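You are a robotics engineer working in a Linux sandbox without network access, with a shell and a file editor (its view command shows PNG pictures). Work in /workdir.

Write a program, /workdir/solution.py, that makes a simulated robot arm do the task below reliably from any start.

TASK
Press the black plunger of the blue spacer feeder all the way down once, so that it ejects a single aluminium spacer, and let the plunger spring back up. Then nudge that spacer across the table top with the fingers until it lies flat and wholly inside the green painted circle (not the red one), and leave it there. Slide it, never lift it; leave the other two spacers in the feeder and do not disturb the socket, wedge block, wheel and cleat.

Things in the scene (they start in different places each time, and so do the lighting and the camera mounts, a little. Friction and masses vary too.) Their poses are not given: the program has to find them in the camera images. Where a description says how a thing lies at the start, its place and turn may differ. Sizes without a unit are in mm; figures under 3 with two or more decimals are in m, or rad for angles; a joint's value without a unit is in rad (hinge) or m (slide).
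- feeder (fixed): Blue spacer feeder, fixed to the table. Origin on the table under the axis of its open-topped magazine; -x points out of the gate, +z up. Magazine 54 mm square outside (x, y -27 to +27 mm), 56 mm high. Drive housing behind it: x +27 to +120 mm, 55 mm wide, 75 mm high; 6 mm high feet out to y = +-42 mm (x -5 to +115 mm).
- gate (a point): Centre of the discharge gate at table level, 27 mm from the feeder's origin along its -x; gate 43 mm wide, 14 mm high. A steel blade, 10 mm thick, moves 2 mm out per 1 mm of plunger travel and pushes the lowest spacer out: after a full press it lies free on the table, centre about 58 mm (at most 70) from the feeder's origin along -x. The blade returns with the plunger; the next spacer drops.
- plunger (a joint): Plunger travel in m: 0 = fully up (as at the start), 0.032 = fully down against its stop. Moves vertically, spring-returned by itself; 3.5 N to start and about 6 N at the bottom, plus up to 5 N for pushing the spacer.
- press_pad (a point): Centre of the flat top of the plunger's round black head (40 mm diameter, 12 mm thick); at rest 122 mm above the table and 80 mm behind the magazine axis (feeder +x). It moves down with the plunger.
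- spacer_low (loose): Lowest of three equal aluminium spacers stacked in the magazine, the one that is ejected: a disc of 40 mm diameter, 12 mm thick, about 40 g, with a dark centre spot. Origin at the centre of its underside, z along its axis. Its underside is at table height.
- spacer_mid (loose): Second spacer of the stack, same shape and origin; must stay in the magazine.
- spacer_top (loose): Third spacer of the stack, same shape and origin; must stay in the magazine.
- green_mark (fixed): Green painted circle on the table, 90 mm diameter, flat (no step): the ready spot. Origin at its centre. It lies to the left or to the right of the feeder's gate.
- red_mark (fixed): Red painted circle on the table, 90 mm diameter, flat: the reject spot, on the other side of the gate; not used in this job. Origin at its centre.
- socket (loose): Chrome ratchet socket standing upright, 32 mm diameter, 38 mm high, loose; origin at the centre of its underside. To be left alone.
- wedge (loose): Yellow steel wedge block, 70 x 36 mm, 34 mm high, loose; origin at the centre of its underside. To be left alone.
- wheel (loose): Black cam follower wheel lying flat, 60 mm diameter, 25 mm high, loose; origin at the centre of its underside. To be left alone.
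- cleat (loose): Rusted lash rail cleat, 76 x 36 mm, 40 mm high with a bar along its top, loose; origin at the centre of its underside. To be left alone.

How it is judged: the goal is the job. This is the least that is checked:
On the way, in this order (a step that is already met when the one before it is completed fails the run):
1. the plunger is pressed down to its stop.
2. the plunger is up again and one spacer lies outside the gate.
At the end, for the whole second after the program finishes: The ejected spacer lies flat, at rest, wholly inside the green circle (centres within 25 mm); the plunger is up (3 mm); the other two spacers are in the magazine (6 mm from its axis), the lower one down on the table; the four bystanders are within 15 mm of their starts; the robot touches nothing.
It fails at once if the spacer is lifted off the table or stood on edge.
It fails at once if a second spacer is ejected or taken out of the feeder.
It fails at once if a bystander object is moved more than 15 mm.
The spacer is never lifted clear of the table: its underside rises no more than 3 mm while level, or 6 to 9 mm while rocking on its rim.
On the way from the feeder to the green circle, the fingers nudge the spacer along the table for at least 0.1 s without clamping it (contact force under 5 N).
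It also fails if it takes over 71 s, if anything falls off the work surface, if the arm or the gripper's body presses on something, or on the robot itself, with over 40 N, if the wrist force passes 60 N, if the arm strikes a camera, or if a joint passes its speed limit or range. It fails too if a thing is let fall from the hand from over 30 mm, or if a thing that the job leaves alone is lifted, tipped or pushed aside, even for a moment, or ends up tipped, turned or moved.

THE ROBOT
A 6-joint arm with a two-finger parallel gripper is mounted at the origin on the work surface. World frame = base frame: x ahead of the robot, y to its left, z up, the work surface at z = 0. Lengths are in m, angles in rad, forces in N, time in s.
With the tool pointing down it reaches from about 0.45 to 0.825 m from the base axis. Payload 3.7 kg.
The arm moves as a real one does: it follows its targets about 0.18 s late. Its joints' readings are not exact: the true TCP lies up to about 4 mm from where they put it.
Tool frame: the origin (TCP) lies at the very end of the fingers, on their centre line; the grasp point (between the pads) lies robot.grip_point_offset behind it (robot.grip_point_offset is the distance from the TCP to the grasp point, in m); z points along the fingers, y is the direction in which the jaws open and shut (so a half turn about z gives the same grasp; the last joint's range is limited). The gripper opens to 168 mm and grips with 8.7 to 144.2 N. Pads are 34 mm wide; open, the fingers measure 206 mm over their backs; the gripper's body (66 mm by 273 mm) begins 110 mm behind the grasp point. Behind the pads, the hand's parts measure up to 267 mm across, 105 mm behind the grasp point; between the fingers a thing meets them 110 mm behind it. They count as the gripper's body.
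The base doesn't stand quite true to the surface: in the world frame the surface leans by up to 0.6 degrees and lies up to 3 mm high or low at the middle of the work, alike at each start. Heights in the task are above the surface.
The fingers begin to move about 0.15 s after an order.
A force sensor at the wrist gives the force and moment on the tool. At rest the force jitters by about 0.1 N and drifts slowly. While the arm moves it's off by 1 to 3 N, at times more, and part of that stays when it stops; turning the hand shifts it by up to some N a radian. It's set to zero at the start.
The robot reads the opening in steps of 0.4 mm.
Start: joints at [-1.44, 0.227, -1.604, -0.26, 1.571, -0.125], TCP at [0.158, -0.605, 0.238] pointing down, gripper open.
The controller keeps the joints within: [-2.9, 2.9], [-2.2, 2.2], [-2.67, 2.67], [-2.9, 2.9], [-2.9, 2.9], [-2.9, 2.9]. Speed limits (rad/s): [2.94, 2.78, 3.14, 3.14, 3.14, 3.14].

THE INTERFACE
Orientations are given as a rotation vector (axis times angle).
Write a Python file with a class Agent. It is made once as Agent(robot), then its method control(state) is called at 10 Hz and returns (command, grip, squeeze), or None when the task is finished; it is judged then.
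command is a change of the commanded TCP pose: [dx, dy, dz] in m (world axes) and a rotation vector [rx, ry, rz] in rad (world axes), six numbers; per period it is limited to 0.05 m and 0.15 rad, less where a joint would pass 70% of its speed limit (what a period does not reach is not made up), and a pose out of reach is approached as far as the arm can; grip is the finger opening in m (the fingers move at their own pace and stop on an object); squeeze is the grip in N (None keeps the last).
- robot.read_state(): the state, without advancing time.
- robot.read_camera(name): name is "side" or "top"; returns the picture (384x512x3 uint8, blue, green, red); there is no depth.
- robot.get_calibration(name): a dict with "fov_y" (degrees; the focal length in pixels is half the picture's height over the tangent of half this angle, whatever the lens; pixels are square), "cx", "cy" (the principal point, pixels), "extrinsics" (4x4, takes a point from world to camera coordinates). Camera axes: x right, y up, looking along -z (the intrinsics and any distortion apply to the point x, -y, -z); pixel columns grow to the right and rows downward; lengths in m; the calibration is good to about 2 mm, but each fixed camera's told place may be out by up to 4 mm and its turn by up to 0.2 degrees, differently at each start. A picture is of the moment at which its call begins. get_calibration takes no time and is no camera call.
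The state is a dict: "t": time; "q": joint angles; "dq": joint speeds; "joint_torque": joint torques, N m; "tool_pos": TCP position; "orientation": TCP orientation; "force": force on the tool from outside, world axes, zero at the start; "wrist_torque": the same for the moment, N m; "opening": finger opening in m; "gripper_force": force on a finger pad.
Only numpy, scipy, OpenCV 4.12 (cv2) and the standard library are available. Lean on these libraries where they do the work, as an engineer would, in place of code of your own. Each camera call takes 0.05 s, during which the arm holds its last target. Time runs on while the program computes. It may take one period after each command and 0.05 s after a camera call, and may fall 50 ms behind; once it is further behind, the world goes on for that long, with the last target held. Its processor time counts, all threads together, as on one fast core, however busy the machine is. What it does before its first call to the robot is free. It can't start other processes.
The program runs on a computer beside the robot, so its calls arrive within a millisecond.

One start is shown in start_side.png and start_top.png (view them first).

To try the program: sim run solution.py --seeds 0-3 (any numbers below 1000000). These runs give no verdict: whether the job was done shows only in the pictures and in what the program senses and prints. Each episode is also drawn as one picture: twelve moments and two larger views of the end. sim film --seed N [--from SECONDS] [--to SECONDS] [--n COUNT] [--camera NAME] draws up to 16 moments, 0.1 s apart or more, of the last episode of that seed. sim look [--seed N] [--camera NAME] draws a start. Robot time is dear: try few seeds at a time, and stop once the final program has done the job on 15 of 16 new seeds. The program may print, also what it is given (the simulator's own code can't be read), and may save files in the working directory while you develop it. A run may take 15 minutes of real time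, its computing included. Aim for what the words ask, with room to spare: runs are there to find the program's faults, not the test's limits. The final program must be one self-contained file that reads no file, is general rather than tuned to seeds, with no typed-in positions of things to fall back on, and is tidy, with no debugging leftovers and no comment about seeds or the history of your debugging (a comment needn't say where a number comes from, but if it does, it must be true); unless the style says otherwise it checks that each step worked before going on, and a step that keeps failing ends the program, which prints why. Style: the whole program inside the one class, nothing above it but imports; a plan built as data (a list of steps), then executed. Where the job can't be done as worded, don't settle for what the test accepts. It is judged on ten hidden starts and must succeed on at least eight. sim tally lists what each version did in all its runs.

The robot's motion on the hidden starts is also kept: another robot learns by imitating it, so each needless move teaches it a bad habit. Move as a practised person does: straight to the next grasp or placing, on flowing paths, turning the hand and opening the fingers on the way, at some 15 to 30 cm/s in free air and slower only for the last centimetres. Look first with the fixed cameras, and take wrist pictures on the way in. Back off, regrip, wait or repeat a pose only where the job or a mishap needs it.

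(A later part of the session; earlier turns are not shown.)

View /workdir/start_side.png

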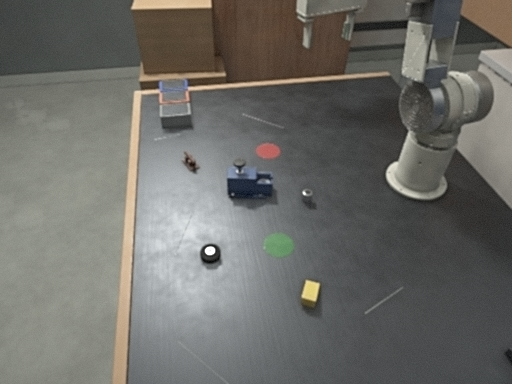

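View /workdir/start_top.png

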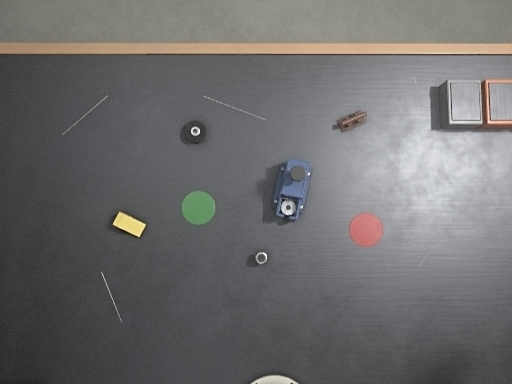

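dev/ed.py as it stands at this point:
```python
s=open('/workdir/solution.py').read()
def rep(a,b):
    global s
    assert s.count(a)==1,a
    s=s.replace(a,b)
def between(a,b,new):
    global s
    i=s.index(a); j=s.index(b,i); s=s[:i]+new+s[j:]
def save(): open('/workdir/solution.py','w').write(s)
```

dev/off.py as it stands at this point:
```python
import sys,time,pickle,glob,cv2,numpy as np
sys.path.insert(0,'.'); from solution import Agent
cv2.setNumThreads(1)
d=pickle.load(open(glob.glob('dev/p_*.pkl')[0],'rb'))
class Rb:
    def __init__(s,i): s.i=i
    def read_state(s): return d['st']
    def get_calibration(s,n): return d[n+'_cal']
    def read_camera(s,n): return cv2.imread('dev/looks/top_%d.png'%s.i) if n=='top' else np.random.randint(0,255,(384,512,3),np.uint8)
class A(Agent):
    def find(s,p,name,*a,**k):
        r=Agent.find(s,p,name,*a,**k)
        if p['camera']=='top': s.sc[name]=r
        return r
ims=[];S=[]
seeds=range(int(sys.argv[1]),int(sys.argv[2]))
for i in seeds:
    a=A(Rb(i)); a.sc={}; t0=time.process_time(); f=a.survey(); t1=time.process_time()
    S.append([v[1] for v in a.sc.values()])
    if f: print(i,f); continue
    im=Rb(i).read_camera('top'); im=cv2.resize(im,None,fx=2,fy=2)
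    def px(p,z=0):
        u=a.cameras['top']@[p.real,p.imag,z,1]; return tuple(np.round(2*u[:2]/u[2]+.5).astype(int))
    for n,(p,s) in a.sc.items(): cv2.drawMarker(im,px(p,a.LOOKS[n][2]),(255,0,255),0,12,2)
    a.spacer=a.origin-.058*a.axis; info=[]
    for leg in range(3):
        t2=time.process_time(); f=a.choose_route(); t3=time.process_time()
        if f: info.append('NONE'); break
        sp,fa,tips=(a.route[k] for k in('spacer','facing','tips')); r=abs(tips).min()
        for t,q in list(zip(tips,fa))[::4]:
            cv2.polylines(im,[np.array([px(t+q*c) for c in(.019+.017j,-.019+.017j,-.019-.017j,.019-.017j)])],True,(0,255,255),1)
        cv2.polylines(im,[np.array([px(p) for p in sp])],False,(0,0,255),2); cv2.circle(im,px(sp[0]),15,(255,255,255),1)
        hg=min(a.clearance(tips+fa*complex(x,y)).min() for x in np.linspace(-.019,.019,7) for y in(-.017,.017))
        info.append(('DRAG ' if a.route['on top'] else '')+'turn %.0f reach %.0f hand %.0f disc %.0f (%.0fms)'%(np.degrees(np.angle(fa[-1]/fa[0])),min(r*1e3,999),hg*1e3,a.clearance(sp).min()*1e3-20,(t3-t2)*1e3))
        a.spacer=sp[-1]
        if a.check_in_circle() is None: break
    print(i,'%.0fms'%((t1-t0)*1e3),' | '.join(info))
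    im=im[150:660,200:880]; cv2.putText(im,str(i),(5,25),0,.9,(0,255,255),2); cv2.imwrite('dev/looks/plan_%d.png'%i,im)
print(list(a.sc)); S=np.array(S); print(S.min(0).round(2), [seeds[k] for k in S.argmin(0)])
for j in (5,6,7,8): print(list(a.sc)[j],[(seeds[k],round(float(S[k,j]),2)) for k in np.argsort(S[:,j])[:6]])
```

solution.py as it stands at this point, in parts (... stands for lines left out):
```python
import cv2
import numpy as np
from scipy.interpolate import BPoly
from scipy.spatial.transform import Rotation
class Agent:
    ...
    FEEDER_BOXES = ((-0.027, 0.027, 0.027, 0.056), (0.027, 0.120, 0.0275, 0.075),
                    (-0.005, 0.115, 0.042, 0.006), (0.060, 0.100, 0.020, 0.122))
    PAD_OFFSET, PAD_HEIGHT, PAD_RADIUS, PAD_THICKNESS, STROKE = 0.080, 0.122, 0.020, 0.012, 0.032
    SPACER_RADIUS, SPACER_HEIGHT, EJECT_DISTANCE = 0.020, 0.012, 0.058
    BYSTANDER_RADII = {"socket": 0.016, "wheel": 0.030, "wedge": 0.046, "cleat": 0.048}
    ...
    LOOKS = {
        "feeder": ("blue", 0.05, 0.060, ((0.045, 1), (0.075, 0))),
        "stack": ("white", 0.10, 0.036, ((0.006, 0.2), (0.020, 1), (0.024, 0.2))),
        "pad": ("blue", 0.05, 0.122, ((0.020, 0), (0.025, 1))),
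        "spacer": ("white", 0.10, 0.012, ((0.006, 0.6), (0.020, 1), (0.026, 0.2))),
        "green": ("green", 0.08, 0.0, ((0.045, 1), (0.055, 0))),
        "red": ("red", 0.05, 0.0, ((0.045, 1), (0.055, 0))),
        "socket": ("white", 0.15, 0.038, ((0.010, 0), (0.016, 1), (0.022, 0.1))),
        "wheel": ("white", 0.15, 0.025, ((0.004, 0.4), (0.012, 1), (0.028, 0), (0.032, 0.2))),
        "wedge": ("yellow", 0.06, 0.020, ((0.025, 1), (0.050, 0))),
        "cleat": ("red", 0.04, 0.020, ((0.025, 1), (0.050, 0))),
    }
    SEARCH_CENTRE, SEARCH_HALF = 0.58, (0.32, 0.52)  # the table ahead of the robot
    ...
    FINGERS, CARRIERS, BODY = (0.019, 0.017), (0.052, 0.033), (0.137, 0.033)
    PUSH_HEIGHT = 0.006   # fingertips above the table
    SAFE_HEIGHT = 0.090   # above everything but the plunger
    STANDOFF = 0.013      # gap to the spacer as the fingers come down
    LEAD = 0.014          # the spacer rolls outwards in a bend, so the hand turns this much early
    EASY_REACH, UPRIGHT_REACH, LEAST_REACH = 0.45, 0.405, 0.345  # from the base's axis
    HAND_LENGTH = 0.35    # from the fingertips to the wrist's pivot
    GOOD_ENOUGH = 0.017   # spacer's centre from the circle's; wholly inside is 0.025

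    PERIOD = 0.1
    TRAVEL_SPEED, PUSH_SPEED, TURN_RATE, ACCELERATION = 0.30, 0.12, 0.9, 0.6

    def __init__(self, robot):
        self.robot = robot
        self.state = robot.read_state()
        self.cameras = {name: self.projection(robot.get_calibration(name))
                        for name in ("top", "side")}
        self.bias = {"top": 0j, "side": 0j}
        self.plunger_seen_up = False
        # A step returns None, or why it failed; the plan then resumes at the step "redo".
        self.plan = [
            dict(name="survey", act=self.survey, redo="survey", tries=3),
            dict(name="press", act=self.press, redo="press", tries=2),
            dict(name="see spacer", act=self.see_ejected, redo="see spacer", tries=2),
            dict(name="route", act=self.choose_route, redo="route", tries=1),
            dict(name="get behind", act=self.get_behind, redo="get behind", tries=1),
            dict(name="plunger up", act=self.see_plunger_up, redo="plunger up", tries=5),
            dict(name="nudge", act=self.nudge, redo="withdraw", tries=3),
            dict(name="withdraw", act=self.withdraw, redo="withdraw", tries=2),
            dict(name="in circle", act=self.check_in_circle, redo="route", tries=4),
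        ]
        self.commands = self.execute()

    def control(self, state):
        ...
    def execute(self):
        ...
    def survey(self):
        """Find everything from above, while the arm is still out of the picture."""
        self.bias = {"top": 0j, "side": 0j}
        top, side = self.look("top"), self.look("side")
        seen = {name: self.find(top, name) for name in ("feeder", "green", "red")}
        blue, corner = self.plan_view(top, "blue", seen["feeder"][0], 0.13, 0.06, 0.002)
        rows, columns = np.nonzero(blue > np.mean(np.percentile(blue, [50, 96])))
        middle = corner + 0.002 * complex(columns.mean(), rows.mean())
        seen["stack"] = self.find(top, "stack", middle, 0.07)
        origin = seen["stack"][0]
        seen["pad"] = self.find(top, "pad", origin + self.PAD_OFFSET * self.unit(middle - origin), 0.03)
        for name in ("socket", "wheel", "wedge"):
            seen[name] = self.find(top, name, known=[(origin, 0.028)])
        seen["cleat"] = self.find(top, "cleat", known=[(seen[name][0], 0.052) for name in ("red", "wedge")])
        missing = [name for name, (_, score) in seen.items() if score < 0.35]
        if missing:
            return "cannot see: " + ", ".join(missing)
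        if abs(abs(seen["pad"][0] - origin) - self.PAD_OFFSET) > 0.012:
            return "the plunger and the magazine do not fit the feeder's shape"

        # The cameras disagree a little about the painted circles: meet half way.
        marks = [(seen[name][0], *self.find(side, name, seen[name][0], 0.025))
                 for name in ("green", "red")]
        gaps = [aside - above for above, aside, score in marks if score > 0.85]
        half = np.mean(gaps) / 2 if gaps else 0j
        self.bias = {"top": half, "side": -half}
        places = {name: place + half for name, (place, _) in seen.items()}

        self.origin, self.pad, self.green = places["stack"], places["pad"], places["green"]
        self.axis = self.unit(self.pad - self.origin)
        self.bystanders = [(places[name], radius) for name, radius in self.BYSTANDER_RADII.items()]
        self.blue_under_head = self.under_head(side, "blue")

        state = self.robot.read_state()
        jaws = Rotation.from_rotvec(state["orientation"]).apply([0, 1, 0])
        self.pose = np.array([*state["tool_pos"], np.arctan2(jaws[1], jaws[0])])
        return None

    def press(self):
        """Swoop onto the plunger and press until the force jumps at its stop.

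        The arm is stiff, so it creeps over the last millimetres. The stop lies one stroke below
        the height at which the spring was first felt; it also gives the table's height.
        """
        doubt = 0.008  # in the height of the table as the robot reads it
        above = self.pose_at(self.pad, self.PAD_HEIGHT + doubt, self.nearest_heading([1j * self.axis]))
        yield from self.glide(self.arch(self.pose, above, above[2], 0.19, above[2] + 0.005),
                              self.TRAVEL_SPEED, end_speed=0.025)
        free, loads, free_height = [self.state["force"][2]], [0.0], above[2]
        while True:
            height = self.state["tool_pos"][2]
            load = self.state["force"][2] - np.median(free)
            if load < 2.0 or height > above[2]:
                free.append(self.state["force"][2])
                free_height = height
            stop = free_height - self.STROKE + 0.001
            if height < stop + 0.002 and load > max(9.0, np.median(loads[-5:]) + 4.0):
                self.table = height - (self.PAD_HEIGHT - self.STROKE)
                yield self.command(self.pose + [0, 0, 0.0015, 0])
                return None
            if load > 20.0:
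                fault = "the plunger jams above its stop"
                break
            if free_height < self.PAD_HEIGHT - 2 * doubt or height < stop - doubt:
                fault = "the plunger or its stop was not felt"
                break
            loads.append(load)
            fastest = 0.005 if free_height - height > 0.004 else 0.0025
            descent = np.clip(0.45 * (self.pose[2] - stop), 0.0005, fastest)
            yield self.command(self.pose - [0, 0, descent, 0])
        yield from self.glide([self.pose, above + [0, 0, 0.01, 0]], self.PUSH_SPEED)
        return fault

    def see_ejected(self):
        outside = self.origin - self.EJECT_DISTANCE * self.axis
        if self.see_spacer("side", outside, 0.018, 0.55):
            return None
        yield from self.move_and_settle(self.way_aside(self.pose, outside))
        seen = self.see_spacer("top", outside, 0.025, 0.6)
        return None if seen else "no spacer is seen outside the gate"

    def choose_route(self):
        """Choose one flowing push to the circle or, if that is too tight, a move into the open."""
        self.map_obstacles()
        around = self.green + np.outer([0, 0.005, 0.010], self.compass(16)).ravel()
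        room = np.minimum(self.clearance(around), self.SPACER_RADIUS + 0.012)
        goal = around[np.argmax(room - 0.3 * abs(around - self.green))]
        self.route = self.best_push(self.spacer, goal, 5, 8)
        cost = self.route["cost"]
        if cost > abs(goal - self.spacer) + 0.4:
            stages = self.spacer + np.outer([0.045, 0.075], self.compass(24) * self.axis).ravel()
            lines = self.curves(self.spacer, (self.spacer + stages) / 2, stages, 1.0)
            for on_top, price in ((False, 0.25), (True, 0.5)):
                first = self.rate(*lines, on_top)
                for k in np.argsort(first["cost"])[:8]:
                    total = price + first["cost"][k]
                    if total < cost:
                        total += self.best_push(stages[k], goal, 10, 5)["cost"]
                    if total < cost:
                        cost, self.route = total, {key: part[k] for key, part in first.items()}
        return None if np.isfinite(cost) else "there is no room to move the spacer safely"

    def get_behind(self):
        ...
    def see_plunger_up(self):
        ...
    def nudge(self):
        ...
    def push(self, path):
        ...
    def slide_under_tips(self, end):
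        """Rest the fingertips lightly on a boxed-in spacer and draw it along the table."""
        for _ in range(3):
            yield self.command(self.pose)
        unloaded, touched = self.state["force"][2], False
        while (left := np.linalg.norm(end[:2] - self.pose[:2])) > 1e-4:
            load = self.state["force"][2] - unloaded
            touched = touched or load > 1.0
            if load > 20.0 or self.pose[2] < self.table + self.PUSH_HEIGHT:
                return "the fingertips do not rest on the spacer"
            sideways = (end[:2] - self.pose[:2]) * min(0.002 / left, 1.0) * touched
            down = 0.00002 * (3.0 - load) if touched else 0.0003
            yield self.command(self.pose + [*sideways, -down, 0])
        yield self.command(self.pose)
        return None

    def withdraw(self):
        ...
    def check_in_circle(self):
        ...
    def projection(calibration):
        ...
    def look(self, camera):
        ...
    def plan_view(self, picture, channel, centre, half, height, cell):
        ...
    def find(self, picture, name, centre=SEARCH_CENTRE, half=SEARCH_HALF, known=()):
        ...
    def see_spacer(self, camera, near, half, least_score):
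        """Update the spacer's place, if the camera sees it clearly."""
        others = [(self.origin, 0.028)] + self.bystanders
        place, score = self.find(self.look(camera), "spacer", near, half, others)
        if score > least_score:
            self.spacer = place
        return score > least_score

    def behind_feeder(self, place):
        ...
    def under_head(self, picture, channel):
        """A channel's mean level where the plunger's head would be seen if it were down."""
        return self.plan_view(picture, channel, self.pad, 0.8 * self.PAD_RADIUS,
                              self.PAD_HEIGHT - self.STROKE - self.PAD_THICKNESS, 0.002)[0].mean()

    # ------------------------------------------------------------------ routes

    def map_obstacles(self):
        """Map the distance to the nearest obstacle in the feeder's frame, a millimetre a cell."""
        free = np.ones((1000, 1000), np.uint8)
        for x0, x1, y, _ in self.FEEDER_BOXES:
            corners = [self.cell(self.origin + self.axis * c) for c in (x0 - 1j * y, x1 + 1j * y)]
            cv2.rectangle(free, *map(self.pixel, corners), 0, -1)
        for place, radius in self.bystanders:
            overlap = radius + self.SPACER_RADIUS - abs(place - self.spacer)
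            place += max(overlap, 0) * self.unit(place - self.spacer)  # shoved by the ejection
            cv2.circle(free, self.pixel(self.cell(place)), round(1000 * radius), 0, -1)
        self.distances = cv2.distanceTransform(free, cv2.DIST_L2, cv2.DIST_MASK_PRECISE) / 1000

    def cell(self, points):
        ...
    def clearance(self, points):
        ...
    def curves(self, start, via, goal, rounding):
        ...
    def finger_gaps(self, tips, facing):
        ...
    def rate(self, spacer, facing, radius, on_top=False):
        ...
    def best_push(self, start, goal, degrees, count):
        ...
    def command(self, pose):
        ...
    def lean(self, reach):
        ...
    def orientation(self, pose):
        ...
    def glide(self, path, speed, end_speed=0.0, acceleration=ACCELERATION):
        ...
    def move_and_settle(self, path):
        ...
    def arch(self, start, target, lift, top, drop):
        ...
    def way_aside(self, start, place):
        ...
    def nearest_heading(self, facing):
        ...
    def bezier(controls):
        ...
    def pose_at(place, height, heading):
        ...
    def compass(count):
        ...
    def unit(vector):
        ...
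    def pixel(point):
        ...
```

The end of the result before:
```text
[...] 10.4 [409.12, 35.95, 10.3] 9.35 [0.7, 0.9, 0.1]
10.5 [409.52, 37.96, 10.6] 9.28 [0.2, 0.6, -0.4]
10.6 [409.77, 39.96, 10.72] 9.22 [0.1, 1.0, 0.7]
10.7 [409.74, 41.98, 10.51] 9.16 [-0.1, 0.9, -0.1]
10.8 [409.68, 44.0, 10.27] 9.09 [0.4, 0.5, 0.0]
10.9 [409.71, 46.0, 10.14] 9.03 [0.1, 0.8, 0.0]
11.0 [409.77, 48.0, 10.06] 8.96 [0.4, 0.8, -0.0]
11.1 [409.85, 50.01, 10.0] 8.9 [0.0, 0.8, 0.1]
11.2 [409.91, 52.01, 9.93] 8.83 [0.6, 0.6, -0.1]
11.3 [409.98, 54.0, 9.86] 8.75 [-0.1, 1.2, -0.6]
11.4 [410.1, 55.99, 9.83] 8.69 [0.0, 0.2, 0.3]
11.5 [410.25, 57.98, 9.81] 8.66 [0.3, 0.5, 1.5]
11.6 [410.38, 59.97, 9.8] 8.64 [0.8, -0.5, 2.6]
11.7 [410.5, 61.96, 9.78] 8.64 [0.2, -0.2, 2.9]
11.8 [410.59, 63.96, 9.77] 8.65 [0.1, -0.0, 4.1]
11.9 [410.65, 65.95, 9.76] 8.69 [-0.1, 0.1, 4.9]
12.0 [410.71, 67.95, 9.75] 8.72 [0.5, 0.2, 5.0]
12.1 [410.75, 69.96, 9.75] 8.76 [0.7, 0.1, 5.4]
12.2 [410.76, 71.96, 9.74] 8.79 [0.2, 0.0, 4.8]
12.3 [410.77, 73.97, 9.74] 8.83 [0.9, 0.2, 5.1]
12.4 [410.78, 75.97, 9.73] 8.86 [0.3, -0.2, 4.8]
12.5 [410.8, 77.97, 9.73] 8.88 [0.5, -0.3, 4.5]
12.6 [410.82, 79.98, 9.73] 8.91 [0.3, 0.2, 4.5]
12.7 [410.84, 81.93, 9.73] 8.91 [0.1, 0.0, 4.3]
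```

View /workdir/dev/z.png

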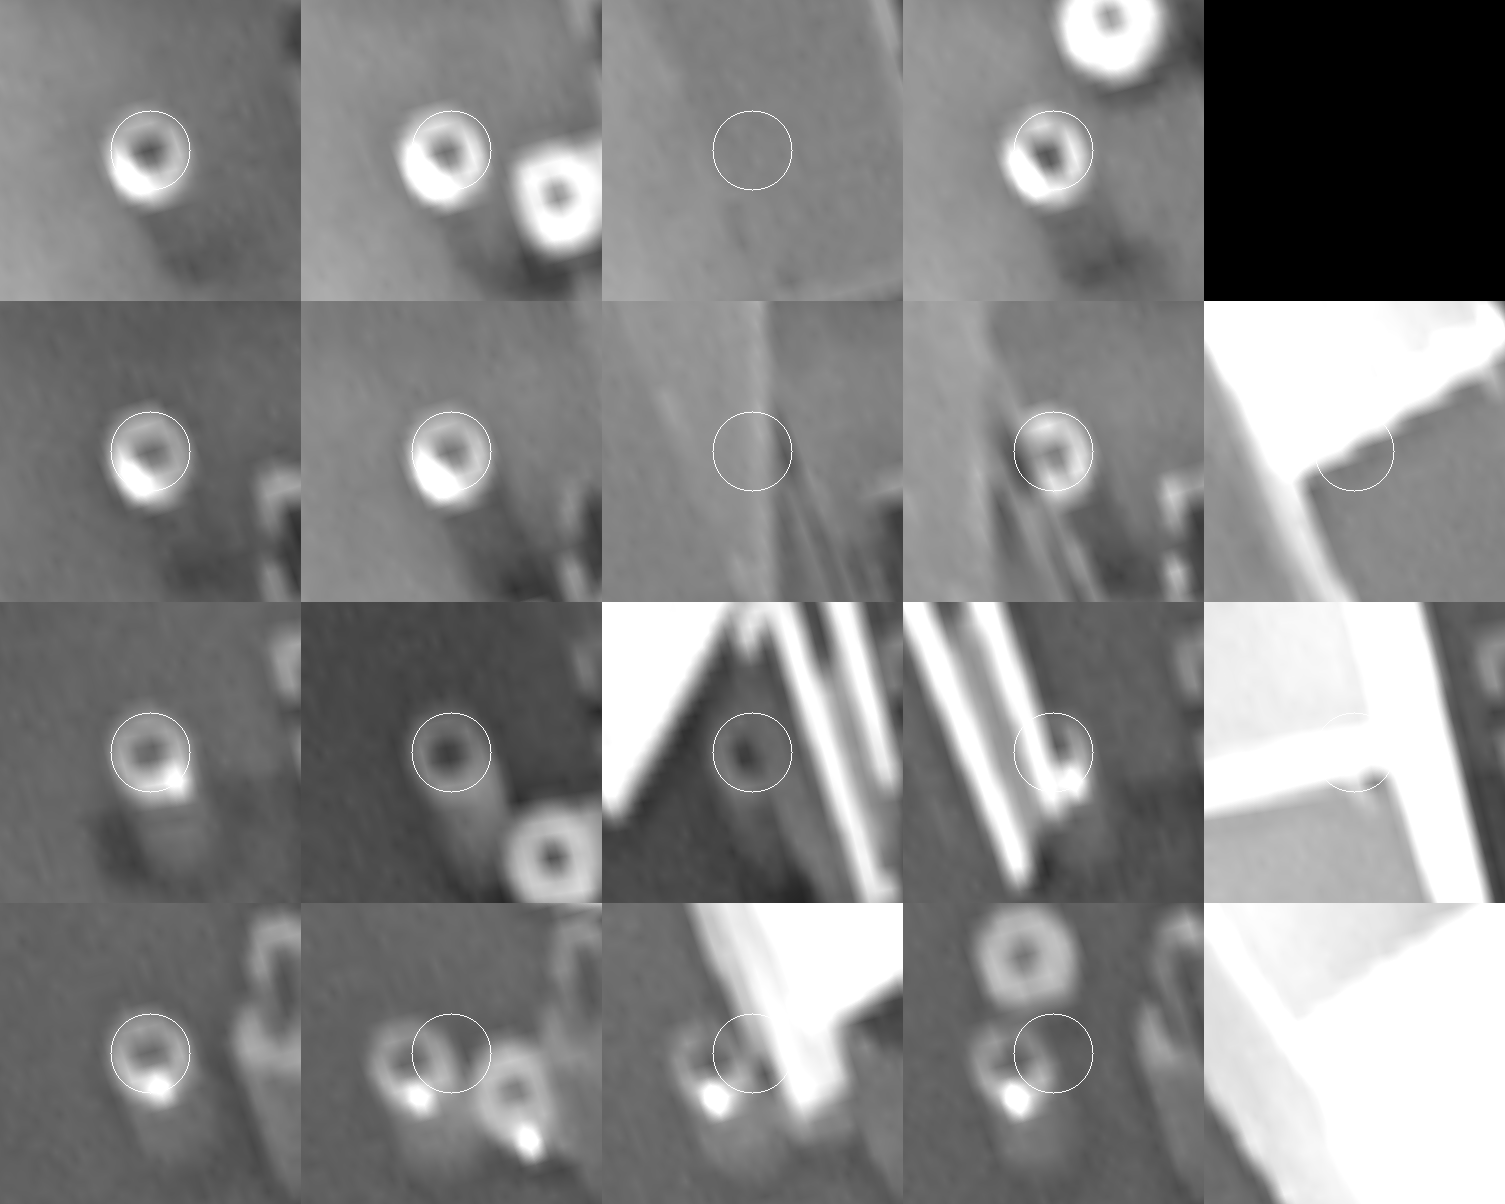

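```bash
cd /workdir/dev; python3 - <<'E'
from ed import *
rep('''            dict(name="press",''','''            dict(name="gate clear", act=self.check_gate, redo="gate clear", tries=1),
            dict(name="press",''')
rep("    def press(self):",'''    def check_gate(self):
        """The blade always throws the spacer the same way, whatever stands there."""
        shove = max(abs(self.shove(self.outside, *thing)) for thing in self.bystanders)
        if shove > self.WORST_SHOVE:
            return f"ejecting a spacer would shove a bystander by some {1000 * shove:.0f} mm"
        if shove > 0:
            print(f"Warning: the ejected spacer will shift a bystander by some {1000 * shove:.0f} mm.")
        return None

    def press(self):''')
rep("    GOOD_ENOUGH = 0.017   # spacer's centre from the circle's; wholly inside is 0.025\n","""
    GOOD_ENOUGH = 0.017   # the spacer's centre from the circle's; wholly inside is 0.025
    WORST_SHOVE = 0.013   # of a bystander that stands in the way of the ejection
""")
rep("        self.bystanders = [(places","        self.outside = self.origin - self.EJECT_DISTANCE * self.axis\n        self.bystanders = [(places")
between("    def see_ejected","    def choose_route",'''    def see_ejected(self):
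        if not self.see_spacer("side", self.outside, 0.018, 0.55):
            yield from self.move_and_settle(self.way_aside(self.pose, self.outside))
            if not self.see_spacer("top", self.outside, 0.025, 0.6):
                return "no spacer is seen outside the gate"
        self.bystanders = [(place + self.shove(self.spacer, place, radius), radius)
                           for place, radius in self.bystanders]
        self.map_obstacles()
        return None

''')
rep('''open."""
        self.map_obstacles()
''','''open."""
''')
rep('''            overlap = radius + self.SPACER_RADIUS - abs(place - self.spacer)
            place += max(overlap, 0) * self.unit(place - self.spacer)  # shoved by the ejection
''','')
rep("    def map_obstacles(self):",'''    def shove(self, spacer, place, radius):
        """How a round thing has to move to make room for the spacer."""
        overlap = radius + self.SPACER_RADIUS - abs(place - spacer)
        return max(overlap, 0) * self.unit(place - spacer)

    def map_obstacles(self):''')
rep("others = [(self.origin, 0.028)] + self.bystanders\n",'others = [(self.origin, 0.028)] + (self.bystanders if camera == "top" else [])\n')
rep('''min(0.002 / left, 1.0) * touched
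            down = 0.00002 * (3.0 - load) if''','''min(0.002 / left, 1.0) * (load > 2.0)
            down = 0.00002 * (4.5 - load) if''')
rep("touched = touched or load > 1.0","touched = touched or load > 2.0")
save()
E
cd ..; sed -i 's/a.spacer=a.origin-.058\*a.axis; info=\[\]/a.spacer=a.outside; info=[]; sh=max(abs(a.shove(a.outside,*b)) for b in a.bystanders); info+=["SHOVE %.0f"%(sh*1e3)]*int(sh>0); a.bystanders=[(p+a.shove(a.spacer,p,r),r) for p,r in a.bystanders]; a.map_obstacles()/' dev/off.py; python3 dev/off.py 0 360 > dev/off.txt; grep -c "turn.*| .*turn" dev/off.txt; grep -c DRAG dev/off.txt; grep "SHOVE\|NONE\|cannot" dev/off.txt; grep -c "hand [0-8] " dev/off.txt; cat solution.py; awk 'length>100' solution.py | wc -l
```

```text
27
9
11 93ms SHOVE 4 | turn 0 reach 421 hand 8 disc 0 (37ms) | turn 9 reach 368 hand 21 disc 17 (14ms)
175 88ms SHOVE 4 | DRAG turn -0 reach 451 hand 7 disc 1 (42ms) | turn 32 reach 414 hand 19 disc 51 (14ms)
212 97ms SHOVE 15 | DRAG turn 0 reach 419 hand 7 disc -1 (54ms) | turn -91 reach 348 hand 24 disc 12 (14ms)
266 88ms SHOVE 11 | turn 64 reach 435 hand 8 disc 0 (27ms)
285 85ms SHOVE 2 | turn 66 reach 454 hand 8 disc 0 (16ms)
295 103ms SHOVE 11 | turn -51 reach 404 hand 6 disc -1 (52ms)
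355 93ms NONE
14
import cv2
import numpy as np
from scipy.interpolate import BPoly
from scipy.spatial.transform import Rotation


class Agent:
    """Ejects one spacer from the feeder and nudges it into the green circle.

    The fingers stay shut: their tips press the plunger, and the flat back of one finger pushes
    the spacer. Points and directions in the table's plane are complex numbers x + iy. A pose is
    (x, y, z, heading) with the tool pointing down; the heading is that of the jaws' axis.
    """

    # The things (m). The feeder's magazine, housing, feet and plunger are boxes in its own
    # frame: (x0, x1, half width, height).
    FEEDER_BOXES = ((-0.027, 0.027, 0.027, 0.056), (0.027, 0.120, 0.0275, 0.075),
                    (-0.005, 0.115, 0.042, 0.006), (0.060, 0.100, 0.020, 0.122))
    PAD_OFFSET, PAD_HEIGHT, PAD_RADIUS, PAD_THICKNESS, STROKE = 0.080, 0.122, 0.020, 0.012, 0.032
    SPACER_RADIUS, SPACER_HEIGHT, EJECT_DISTANCE = 0.020, 0.012, 0.058
    BYSTANDER_RADII = {"socket": 0.016, "wheel": 0.030, "wedge": 0.046, "cleat": 0.048}

    # How each thing looks: channel, least contrast, height, rings as (outer radius, level).
    LOOKS = {
        "feeder": ("blue", 0.05, 0.060, ((0.045, 1), (0.075, 0))),
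        "stack": ("white", 0.10, 0.036, ((0.006, 0.2), (0.020, 1), (0.024, 0.2))),
        "pad": ("blue", 0.05, 0.122, ((0.020, 0), (0.025, 1))),
        "spacer": ("white", 0.10, 0.012, ((0.006, 0.6), (0.020, 1), (0.026, 0.2))),
        "green": ("green", 0.08, 0.0, ((0.045, 1), (0.055, 0))),
        "red": ("red", 0.05, 0.0, ((0.045, 1), (0.055, 0))),
        "socket": ("white", 0.15, 0.038, ((0.010, 0), (0.016, 1), (0.022, 0.1))),
        "wheel": ("white", 0.15, 0.025, ((0.004, 0.4), (0.012, 1), (0.028, 0), (0.032, 0.2))),
        "wedge": ("yellow", 0.06, 0.020, ((0.025, 1), (0.050, 0))),
        "cleat": ("red", 0.04, 0.020, ((0.025, 1), (0.050, 0))),
    }
    SEARCH_CENTRE, SEARCH_HALF = 0.58, (0.32, 0.52)  # the table ahead of the robot

    # The hand (m): half sizes along and across the heading.
    FINGERS, CARRIERS, BODY = (0.019, 0.017), (0.052, 0.033), (0.137, 0.033)
    PUSH_HEIGHT = 0.006   # fingertips above the table
    SAFE_HEIGHT = 0.090   # above everything but the plunger
    STANDOFF = 0.013      # gap to the spacer as the fingers come down
    LEAD = 0.014          # the spacer rolls outwards in a bend, so the hand turns this much early
    EASY_REACH, UPRIGHT_REACH, LEAST_REACH = 0.45, 0.405, 0.345  # from the base's axis
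    HAND_LENGTH = 0.35    # from the fingertips to the wrist's pivot

    GOOD_ENOUGH = 0.017   # the spacer's centre from the circle's; wholly inside is 0.025
    WORST_SHOVE = 0.013   # of a bystander that stands in the way of the ejection

    PERIOD = 0.1
    TRAVEL_SPEED, PUSH_SPEED, TURN_RATE, ACCELERATION = 0.30, 0.12, 0.9, 0.6

    def __init__(self, robot):
        self.robot = robot
        self.state = robot.read_state()
        self.cameras = {name: self.projection(robot.get_calibration(name))
                        for name in ("top", "side")}
        self.bias = {"top": 0j, "side": 0j}
        self.plunger_seen_up = False
        # A step returns None, or why it failed; the plan then resumes at the step "redo".
        self.plan = [
            dict(name="survey", act=self.survey, redo="survey", tries=3),
            dict(name="gate clear", act=self.check_gate, redo="gate clear", tries=1),
            dict(name="press", act=self.press, redo="press", tries=2),
            dict(name="see spacer", act=self.see_ejected, redo="see spacer", tries=2),
            dict(name="route", act=self.choose_route, redo="route", tries=1),
            dict(name="get behind", act=self.get_behind, redo="get behind", tries=1),
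            dict(name="plunger up", act=self.see_plunger_up, redo="plunger up", tries=5),
            dict(name="nudge", act=self.nudge, redo="withdraw", tries=3),
            dict(name="withdraw", act=self.withdraw, redo="withdraw", tries=2),
            dict(name="in circle", act=self.check_in_circle, redo="route", tries=4),
        ]
        self.commands = self.execute()

    def control(self, state):
        self.state = state
        return next(self.commands, None)

    def execute(self):
        names = [step["name"] for step in self.plan]
        failures = dict.fromkeys(names, 0)
        index = 0
        while index < len(self.plan):
            step = self.plan[index]
            outcome = step["act"]()
            fault = (yield from outcome) if hasattr(outcome, "send") else outcome
            if fault is None:
                index += 1
                continue
            failures[step["name"]] += 1
            if failures[step["name"]] >= step["tries"]:
                print(f"Stopped at step '{step['name']}': {fault}.")
                return
            print(f"Step '{step['name']}': {fault}; going on from '{step['redo']}'.")
            index = names.index(step["redo"])
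        print(f"Done: the spacer lies {1000 * abs(self.spacer - self.green):.0f} mm "
              "from the centre of the green circle.")

    # ------------------------------------------------------------------ steps

    def survey(self):
        """Find everything from above, while the arm is still out of the picture."""
        self.bias = {"top": 0j, "side": 0j}
        top, side = self.look("top"), self.look("side")
        seen = {name: self.find(top, name) for name in ("feeder", "green", "red")}
        blue, corner = self.plan_view(top, "blue", seen["feeder"][0], 0.13, 0.06, 0.002)
        rows, columns = np.nonzero(blue > np.mean(np.percentile(blue, [50, 96])))
        middle = corner + 0.002 * complex(columns.mean(), rows.mean())
        seen["stack"] = self.find(top, "stack", middle, 0.07)
        origin = seen["stack"][0]
        seen["pad"] = self.find(top, "pad", origin + self.PAD_OFFSET * self.unit(middle - origin), 0.03)
        for name in ("socket", "wheel", "wedge"):
            seen[name] = self.find(top, name, known=[(origin, 0.028)])
        seen["cleat"] = self.find(top, "cleat", known=[(seen[name][0], 0.052) for name in ("red", "wedge")])
        missing = [name for name, (_, score) in seen.items() if score < 0.35]
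        if missing:
            return "cannot see: " + ", ".join(missing)
        if abs(abs(seen["pad"][0] - origin) - self.PAD_OFFSET) > 0.012:
            return "the plunger and the magazine do not fit the feeder's shape"

        # The cameras disagree a little about the painted circles: meet half way.
        marks = [(seen[name][0], *self.find(side, name, seen[name][0], 0.025))
                 for name in ("green", "red")]
        gaps = [aside - above for above, aside, score in marks if score > 0.85]
        half = np.mean(gaps) / 2 if gaps else 0j
        self.bias = {"top": half, "side": -half}
        places = {name: place + half for name, (place, _) in seen.items()}

        self.origin, self.pad, self.green = places["stack"], places["pad"], places["green"]
        self.axis = self.unit(self.pad - self.origin)
        self.outside = self.origin - self.EJECT_DISTANCE * self.axis
        self.bystanders = [(places[name], radius) for name, radius in self.BYSTANDER_RADII.items()]
        self.blue_under_head = self.under_head(side, "blue")

        state = self.robot.read_state()
        jaws = Rotation.from_rotvec(state["orientation"]).apply([0, 1, 0])
        self.pose = np.array([*state["tool_pos"], np.arctan2(jaws[1], jaws[0])])
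        return None

    def check_gate(self):
        """The blade always throws the spacer the same way, whatever stands there."""
        shove = max(abs(self.shove(self.outside, *thing)) for thing in self.bystanders)
        if shove > self.WORST_SHOVE:
            return f"ejecting a spacer would shove a bystander by some {1000 * shove:.0f} mm"
        if shove > 0:
            print(f"Warning: the ejected spacer will shift a bystander by some {1000 * shove:.0f} mm.")
        return None

    def press(self):
        """Swoop onto the plunger and press until the force jumps at its stop.

        The arm is stiff, so it creeps over the last millimetres. The stop lies one stroke below
        the height at which the spring was first felt; it also gives the table's height.
        """
        doubt = 0.008  # in the height of the table as the robot reads it
        above = self.pose_at(self.pad, self.PAD_HEIGHT + doubt, self.nearest_heading([1j * self.axis]))
        yield from self.glide(self.arch(self.pose, above, above[2], 0.19, above[2] + 0.005),
                              self.TRAVEL_SPEED, end_speed=0.025)
        free, loads, free_height = [self.state["force"][2]], [0.0], above[2]
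        while True:
            height = self.state["tool_pos"][2]
            load = self.state["force"][2] - np.median(free)
            if load < 2.0 or height > above[2]:
                free.append(self.state["force"][2])
                free_height = height
            stop = free_height - self.STROKE + 0.001
            if height < stop + 0.002 and load > max(9.0, np.median(loads[-5:]) + 4.0):
                self.table = height - (self.PAD_HEIGHT - self.STROKE)
                yield self.command(self.pose + [0, 0, 0.0015, 0])
                return None
            if load > 20.0:
                fault = "the plunger jams above its stop"
                break
            if free_height < self.PAD_HEIGHT - 2 * doubt or height < stop - doubt:
                fault = "the plunger or its stop was not felt"
                break
            loads.append(load)
            fastest = 0.005 if free_height - height > 0.004 else 0.0025
            descent = np.clip(0.45 * (self.pose[2] - stop), 0.0005, fastest)
            yield self.command(self.pose - [0, 0, descent, 0])
        yield from self.glide([self.pose, above + [0, 0, 0.01, 0]], self.PUSH_SPEED)
        return fault

    def see_ejected(self):
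        if not self.see_spacer("side", self.outside, 0.018, 0.55):
            yield from self.move_and_settle(self.way_aside(self.pose, self.outside))
            if not self.see_spacer("top", self.outside, 0.025, 0.6):
                return "no spacer is seen outside the gate"
        self.bystanders = [(place + self.shove(self.spacer, place, radius), radius)
                           for place, radius in self.bystanders]
        self.map_obstacles()
        return None

    def choose_route(self):
        """Choose one flowing push to the circle or, if that is too tight, a move into the open."""
        around = self.green + np.outer([0, 0.005, 0.010], self.compass(16)).ravel()
        room = np.minimum(self.clearance(around), self.SPACER_RADIUS + 0.012)
        goal = around[np.argmax(room - 0.3 * abs(around - self.green))]
        self.route = self.best_push(self.spacer, goal, 5, 8)
        cost = self.route["cost"]
        if cost > abs(goal - self.spacer) + 0.4:
            stages = self.spacer + np.outer([0.045, 0.075], self.compass(24) * self.axis).ravel()
            lines = self.curves(self.spacer, (self.spacer + stages) / 2, stages, 1.0)
            for on_top, price in ((False, 0.25), (True, 0.5)):
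                first = self.rate(*lines, on_top)
                for k in np.argsort(first["cost"])[:8]:
                    total = price + first["cost"][k]
                    if total < cost:
                        total += self.best_push(stages[k], goal, 10, 5)["cost"]
                    if total < cost:
                        cost, self.route = total, {key: part[k] for key, part in first.items()}
        return None if np.isfinite(cost) else "there is no room to move the spacer safely"

    def get_behind(self):
        """Rise, which lets the plunger spring back, and come down at the start of the route."""
        height = self.SPACER_HEIGHT + 0.002 if self.route["on top"] else self.PUSH_HEIGHT
        target = self.pose_at(self.route["tips"][0], self.table + height,
                              self.nearest_heading(self.route["facing"]))
        way = np.linspace(complex(*self.pose[:2]), self.route["tips"][0])
        over_plunger = abs(way - self.pad).min() < 0.06
        lift, top = (self.PAD_HEIGHT, 0.155) if over_plunger else (0.0, 0.11)
        path = self.arch(self.pose, target, *(self.table + z for z in (lift, top, self.SAFE_HEIGHT)))
        yield from self.glide(path, self.TRAVEL_SPEED)

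    def see_plunger_up(self):
        """A head that stayed down would hide the blue housing around its stem."""
        if not self.plunger_seen_up:
            side = self.look("side")
            hidden = self.under_head(side, "blue") < 0.3 * self.blue_under_head - 0.01
            glare = self.under_head(side, "white") > 0.55
            self.plunger_seen_up = glare or not hidden
        if self.plunger_seen_up:
            return None
        yield self.command(self.pose)
        return "the plunger has not sprung back"

    def nudge(self):
        """Move the spacer along the route, and let go if anything resists."""
        tips, facing = self.route["tips"], self.route["facing"]
        headings = self.pose[3] + np.unwrap(np.angle(facing / facing[0]))
        path = [self.pose_at(place, self.pose[2], heading) for place, heading in zip(tips, headings)]
        if self.route["on top"]:
            fault = yield from self.slide_under_tips(path[-1])
        else:
            fault = yield from self.push(path)
        self.spacer = self.route["spacer"][np.argmin(abs(tips - complex(*self.pose[:2])))]
        return fault

    def push(self, path):
        unloaded = self.state["force"]
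        for command in self.glide(path, self.PUSH_SPEED, acceleration=0.25):
            yield command
            if np.linalg.norm(self.state["force"] - unloaded) > 10.0:
                yield self.command(np.r_[self.state["tool_pos"], self.pose[3]] + [0, 0, 0.001, 0])
                return "something resists the push"
        yield self.command(self.pose)
        return None

    def slide_under_tips(self, end):
        """Rest the fingertips lightly on a boxed-in spacer and draw it along the table."""
        for _ in range(3):
            yield self.command(self.pose)
        unloaded, touched = self.state["force"][2], False
        while (left := np.linalg.norm(end[:2] - self.pose[:2])) > 1e-4:
            load = self.state["force"][2] - unloaded
            touched = touched or load > 2.0
            if load > 20.0 or self.pose[2] < self.table + self.PUSH_HEIGHT:
                return "the fingertips do not rest on the spacer"
< truncated lines 279-289 >
...])
            if not self.route["on top"]:
                back -= 0.008 * self.route["facing"][-1]
            heights = (self.pose[2] + 0.002, self.pose[2] + 0.01, self.table + self.SAFE_HEIGHT)
            path = self.bezier(path + [self.pose_at(back, z, self.pose[3]) for z in heights])
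        if not self.behind_feeder(self.spacer):
            yield from self.move_and_settle(path)
            if self.see_spacer("side", self.spacer, 0.03, 0.65):
                return None
            path = [self.pose]
        yield from self.move_and_settle([*path, *self.way_aside(path[-1], self.spacer)])
        way = np.column_stack([self.route["spacer"].real, self.route["spacer"].imag])
        low, high = way.min(axis=0) - 0.05, way.max(axis=0) + 0.05
        seen = self.see_spacer("top", complex(*(low + high) / 2), (high - low) / 2, 0.68)
        return None if seen else "the spacer is not seen"

    def check_in_circle(self):
        miss = abs(self.spacer - self.green)
        if miss > self.GOOD_ENOUGH:
            return f"the spacer is still {1000 * miss:.0f} mm from the circle's centre"
        return None

    # ------------------------------------------------------------------ seeing

    @staticmethod
    def projection(calibration):
        focal = 192 / np.tan(np.radians(calibration["fov_y"]) / 2)
        lens = np.array([[focal, 0, calibration["cx"]], [0, focal, calibration["cy"]], [0, 0, 1]])
        return lens @ np.diag([1, -1, -1]) @ np.asarray(calibration["extrinsics"])[:3]

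    def look(self, camera):
        """Take a picture and split it into whiteness and colour channels."""
        blue, green, red = cv2.split(self.robot.read_camera(camera).astype(np.float32))
        total = blue + green + red + 30
        return dict(camera=camera, white=np.min([blue, green, red], axis=0) / 255,
                    blue=(blue - red) / total,
                    green=(2 * green - red - blue) / total, red=(red - green) / total,
                    yellow=(np.minimum(red, green) - blue) / total)

    def plan_view(self, picture, channel, centre, half, height, cell):
        """Resample a picture onto a level plane; returns it and the place of its first cell."""
        count = np.round(np.broadcast_to(half, 2) / cell).astype(int)
        corner = centre - cell * complex(*count)
        told = corner - self.bias[picture["camera"]]
        plane = np.array([[cell, 0, told.real], [0, cell, told.imag], [0, 0, height], [0, 0, 1]])
        view = cv2.warpPerspective(picture[channel], self.cameras[picture["camera"]] @ plane,
                                   tuple(2 * count + 1), borderMode=cv2.BORDER_REPLICATE,
                                   flags=cv2.INTER_LINEAR | cv2.WARP_INVERSE_MAP)
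        return view, corner

    def find(self, picture, name, centre=SEARCH_CENTRE, half=SEARCH_HALF, known=()):
        """Match a thing's rings, coarsely and then finely; returns its place and a score up to 1.

        `known` lists the (place, radius) of things that could be mistaken for it.
        """
        channel, least, height, rings = self.LOOKS[name]
        for cell in (0.002, 0.0007):
            size = round(rings[-1][0] / cell)
            radius = cell * np.hypot(*np.mgrid[-size:size + 1, -size:size + 1])
            template = np.full(radius.shape, rings[-1][1], np.float32)
            for edge, level in rings[-2::-1]:
                template += (level - template) * np.clip((edge - radius) / 0.004 + 0.5, 0, 1)
            view, corner = self.plan_view(picture, channel, centre, np.add(half, size * cell),
                                          height, cell)
            for place, reach in known:
                cv2.circle(view, self.pixel((place - corner) / cell), round(reach / cell),
                           float(np.median(view[::4, ::4])), -1)
            contrast = cv2.matchTemplate(view, template, cv2.TM_CCOEFF) / template.size / template.var()
            scores = cv2.matchTemplate(view, template, cv2.TM_CCOEFF_NORMED)
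            scores *= np.clip(contrast / least, 0, 1)
            _, score, _, best = cv2.minMaxLoc(scores)
            centre, half = corner + cell * complex(*np.add(best, size)), 0.002
        return centre, score

    def see_spacer(self, camera, near, half, least_score):
        """Update the spacer's place, if the camera sees it clearly."""
        others = [(self.origin, 0.028)] + (self.bystanders if camera == "top" else [])
        place, score = self.find(self.look(camera), "spacer", near, half, others)
        if score > least_score:
            self.spacer = place
        return score > least_score

    def behind_feeder(self, place):
        """Whether the feeder hides a spacer at this place from the side camera."""
        eye = np.linalg.solve(self.cameras["side"][:, :3], -self.cameras["side"][:, 3])
        heights = np.linspace(self.SPACER_HEIGHT, self.PAD_HEIGHT)
        sight = place + (complex(*eye[:2]) - place) * (heights - heights[0]) / (eye[2] - heights[0])
        sight = (sight - self.origin) / self.axis
        margin = 0.7 * self.SPACER_RADIUS
        return any(np.any((x0 - margin < sight.real) & (sight.real < x1 + margin)
                          & (abs(sight.imag) < y + margin) & (heights < top))
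                   for x0, x1, y, top in self.FEEDER_BOXES)

    def under_head(self, picture, channel):
        """A channel's mean level where the plunger's head would be seen if it were down."""
        return self.plan_view(picture, channel, self.pad, 0.8 * self.PAD_RADIUS,
                              self.PAD_HEIGHT - self.STROKE - self.PAD_THICKNESS, 0.002)[0].mean()

    # ------------------------------------------------------------------ routes

    def shove(self, spacer, place, radius):
        """How a round thing has to move to make room for the spacer."""
        overlap = radius + self.SPACER_RADIUS - abs(place - spacer)
        return max(overlap, 0) * self.unit(place - spacer)

    def map_obstacles(self):
        """Map the distance to the nearest obstacle in the feeder's frame, a millimetre a cell."""
        free = np.ones((1000, 1000), np.uint8)
        for x0, x1, y, _ in self.FEEDER_BOXES:
            corners = [self.cell(self.origin + self.axis * c) for c in (x0 - 1j * y, x1 + 1j * y)]
            cv2.rectangle(free, *map(self.pixel, corners), 0, -1)
        for place, radius in self.bystanders:
            cv2.circle(free, self.pixel(self.cell(place)), round(1000 * radius), 0, -1)
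        self.distances = cv2.distanceTransform(free, cv2.DIST_L2, cv2.DIST_MASK_PRECISE) / 1000

    def cell(self, points):
        return (points - self.origin) * (1000 / self.axis) + (500 + 500j)

    def clearance(self, points):
        cells = self.cell(points) + (0.5 + 0.5j)
        return self.distances[cells.imag.astype(int).clip(0, 999), cells.real.astype(int).clip(0, 999)]

    def curves(self, start, via, goal, rounding):
        """Line-arc-line curves, one for each corner point `via`.

        Returns, a row for each, the spacer's places, the hand's directions and the bend's radius.
        """
        first, second = (via - start)[:, None], (goal - via)[:, None]
        turn = np.angle(second / first)
        tangent = rounding * np.minimum(abs(first), abs(second))
        radius = tangent / np.tan(abs(turn) / 2 + 1e-6)
        arc, run_in = radius * (abs(turn) + 2e-6), abs(first) - tangent
        along = (run_in + arc + abs(second) - tangent) * np.linspace(0, 1, 48) ** 1.3
        in_arc = np.clip(along - run_in, 0, arc)
        turned = turn * in_arc / arc
        chord = in_arc * np.sinc(turned / (2 * np.pi)) * np.exp(0.5j * turned)
        spacer = (start + self.unit(first) * (np.minimum(along, run_in) + chord)
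                  + self.unit(second) * np.maximum(along - run_in - arc, 0))
        steered = turn * np.clip((along + self.LEAD - run_in) / arc, 0, 1)
        return spacer, self.unit(first) * np.exp(1j * steered), radius[:, 0]

    def finger_gaps(self, tips, facing):
        """The least clearance of the fingers' left and right sides along each route."""
        x, y = self.FINGERS
        return [np.min([self.clearance(tips + complex(along, side) * facing).min(axis=1)
                        for along, side in ((x, edge), (0, edge), (-x, edge), (-x, edge / 3))], axis=0)
                for edge in (y, -y)]

    def rate(self, spacer, facing, radius, on_top=False):
        """Fit the hand to curves and price them: length, bends and close passes; unsafe is inf."""
        spacer, facing = np.c_[spacer[:, 0], spacer], np.c_[facing[:, 0], facing]
        along = np.cumsum(abs(np.diff(spacer, prepend=spacer[:, :1])), axis=1)
        turn = abs(np.angle(facing[:, -1] / facing[:, 0]))
        spacer_gap = self.clearance(spacer) - self.SPACER_RADIUS
        spacer_gap += np.maximum(0.003 - spacer_gap[:, :1], 0)  # it may start out touching
        spacer_risk = np.exp(-spacer_gap / (0.002 + 0.02 * along))[:, 5:].max(axis=1)

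        if on_top:
            tips = spacer + 0.006 * facing
        else:
            tips = spacer - (self.SPACER_RADIUS + self.FINGERS[0]) * facing
            tips[:, 0] -= self.STANDOFF * facing[:, 0]
        # Where one side is tight, the fingers meet the spacer a little off centre.
        left, right = self.finger_gaps(tips, facing)
        wanted = np.clip(0.012 - np.minimum(left, right), 0, 0.006)
        shift = np.clip((left - right) / 2, -wanted, wanted)
        tips += 1j * shift[:, None] * facing
        reach = abs(tips).min(axis=1)
        hand_gap = np.minimum(*self.finger_gaps(tips, facing)) - 0.03 * self.lean(reach)

        # The gripper's body clears the plunger by little, and the fingers' carriers do not.
        pad = (self.pad - tips) / facing
        body_gap, carrier_gap = (
            np.hypot(np.maximum(abs(pad.real) - x, 0), np.maximum(abs(pad.imag) - y, 0)).min(axis=1)
            - self.PAD_RADIUS for x, y in (self.BODY, self.CARRIERS))
        hand_gap = np.minimum(hand_gap, np.where(self.lean(reach) > 0, body_gap, carrier_gap))

        cost = (along[:, -1] + turn * (0.05 + 0.001 / radius) + 8 * abs(shift)
                + np.maximum(self.EASY_REACH - reach, 0) + 0.05 * (body_gap < 0.008)
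                + 0.3 * spacer_risk + 5 * np.exp(-hand_gap / 0.003))
        safe = ((hand_gap > 0.004) & (spacer_risk < 1) & (radius > 0.02) & (turn < 2.0)
                & (reach > (self.UPRIGHT_REACH - 0.005 if on_top else self.LEAST_REACH)))
        return {"cost": np.where(safe, cost, np.inf), "spacer": spacer, "tips": tips,
                "facing": facing, "on top": np.full(len(cost), on_top)}

    def best_push(self, start, goal, degrees, count):
        """The cheapest push whose corner lies on a fan of rays around the straight line."""
        fan = self.unit(goal - start) * np.exp(1j * np.radians(np.arange(-90, 91, degrees)))
        via = start + np.outer(fan, np.geomspace(0.02, 0.15, count) + 1e-5).ravel()
        rounding = np.repeat([0.4, 0.7, 1.0], len(via))[:, None]
        routes = self.rate(*self.curves(start, np.tile(via, 3), goal, rounding))
        best = np.argmin(routes["cost"])
        return {key: part[best] for key, part in routes.items()}

    # ------------------------------------------------------------------ moving

    def command(self, pose):
        shift = pose[:3] - self.pose[:3]
        turn = self.orientation(pose) * self.orientation(self.pose).inv()
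        self.pose = np.array(pose)
        return [*shift, *turn.as_rotvec()], 0.0, 20.0

    def lean(self, reach):
        """Close to its base, the arm reaches a place only if the hand's top leans outwards."""
        return np.maximum(self.UPRIGHT_REACH - reach, 0) / self.HAND_LENGTH

    def orientation(self, pose):
        reach = np.hypot(pose[0], pose[1])
        leaning = Rotation.from_rotvec(self.lean(reach) / reach * np.array([-pose[1], pose[0], 0]))
        return leaning * Rotation.from_euler("z", pose[3])

    def glide(self, path, speed, end_speed=0.0, acceleration=ACCELERATION):
        """Follow a line of poses within the limits on speed, turning and acceleration."""
        path = np.array(path)
        along = np.r_[0, np.cumsum(np.linalg.norm(np.diff(path[:, :3], axis=0), axis=1))]
        grid, step = np.linspace(0, along[-1], max(int(along[-1] / 0.003), 5), retstep=True)
        poses = np.column_stack([np.interp(grid, along, column) for column in path.T])
        slope = np.gradient(poses, step, axis=0)
        bend = np.linalg.norm(np.gradient(slope[:, :3], step, axis=0), axis=1)
        limit = np.minimum(np.minimum(speed, self.TURN_RATE / (abs(slope[:, 3]) + 1e-9)) ** 2,
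                           1.5 * self.ACCELERATION / (bend + 1e-9))
        limit[0], limit[-1] = 0.0, end_speed ** 2
        speeds = np.sqrt((limit + 2 * acceleration * abs(grid[:, None] - grid)).min(axis=1))
        times = np.r_[0, np.cumsum(2 * step / (speeds[1:] + speeds[:-1]))]
        for t in np.linspace(0, times[-1], int(np.ceil(times[-1] / self.PERIOD)) + 1)[1:]:
            yield self.command(np.array([np.interp(t, times, column) for column in poses.T]))

    def move_and_settle(self, path):
        if np.linalg.norm(path[-1] - self.pose) > 0.005:
            yield from self.glide(path, self.TRAVEL_SPEED)
        yield self.command(self.pose)

    def arch(self, start, target, lift, top, drop):
        """Straight up to height `lift`, over in a curve drawn to `top`, straight down from `drop`."""
        rise = max(start[2], lift)
        controls = [(*pose[:2], z, pose[3]) for pose, z in
                    ((start, rise), (start, max(rise, top)), (target, top), (target, drop))]
        return [start, *self.bezier(controls), target]

    def way_aside(self, start, place):
        """A swing away from the feeder that shows a place to the top camera."""
        swing = np.copysign(0.4, np.angle(place / self.origin))
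        aside = max(abs(place), 0.55) * self.unit(place) * np.exp(1j * swing)
        height = self.table + self.PAD_HEIGHT + 0.03
        return self.arch(start, self.pose_at(aside, height, start[3]), height - 0.03, height, height)

    def nearest_heading(self, facing):
        """Of the two like headings at a route's start, the one that keeps the last joint central."""
        middle = np.angle(self.origin) - np.pi / 2 - np.angle(facing[-1] / facing[0]) / 2
        return middle + (np.angle(facing[0]) - middle + np.pi / 2) % np.pi - np.pi / 2

    @staticmethod
    def bezier(controls):
        return BPoly(np.array(controls)[:, None], [0, 1])(np.linspace(0, 1, 200))

    @staticmethod
    def pose_at(place, height, heading):
        return np.array([place.real, place.imag, height, heading])

    @staticmethod
    def compass(count):
        return np.exp(2j * np.pi * np.arange(count) / count)

    @staticmethod
    def unit(vector):
        return vector / abs(vector)

    @staticmethod
    def pixel(point):
        return round(point.real), round(point.imag)
12
```

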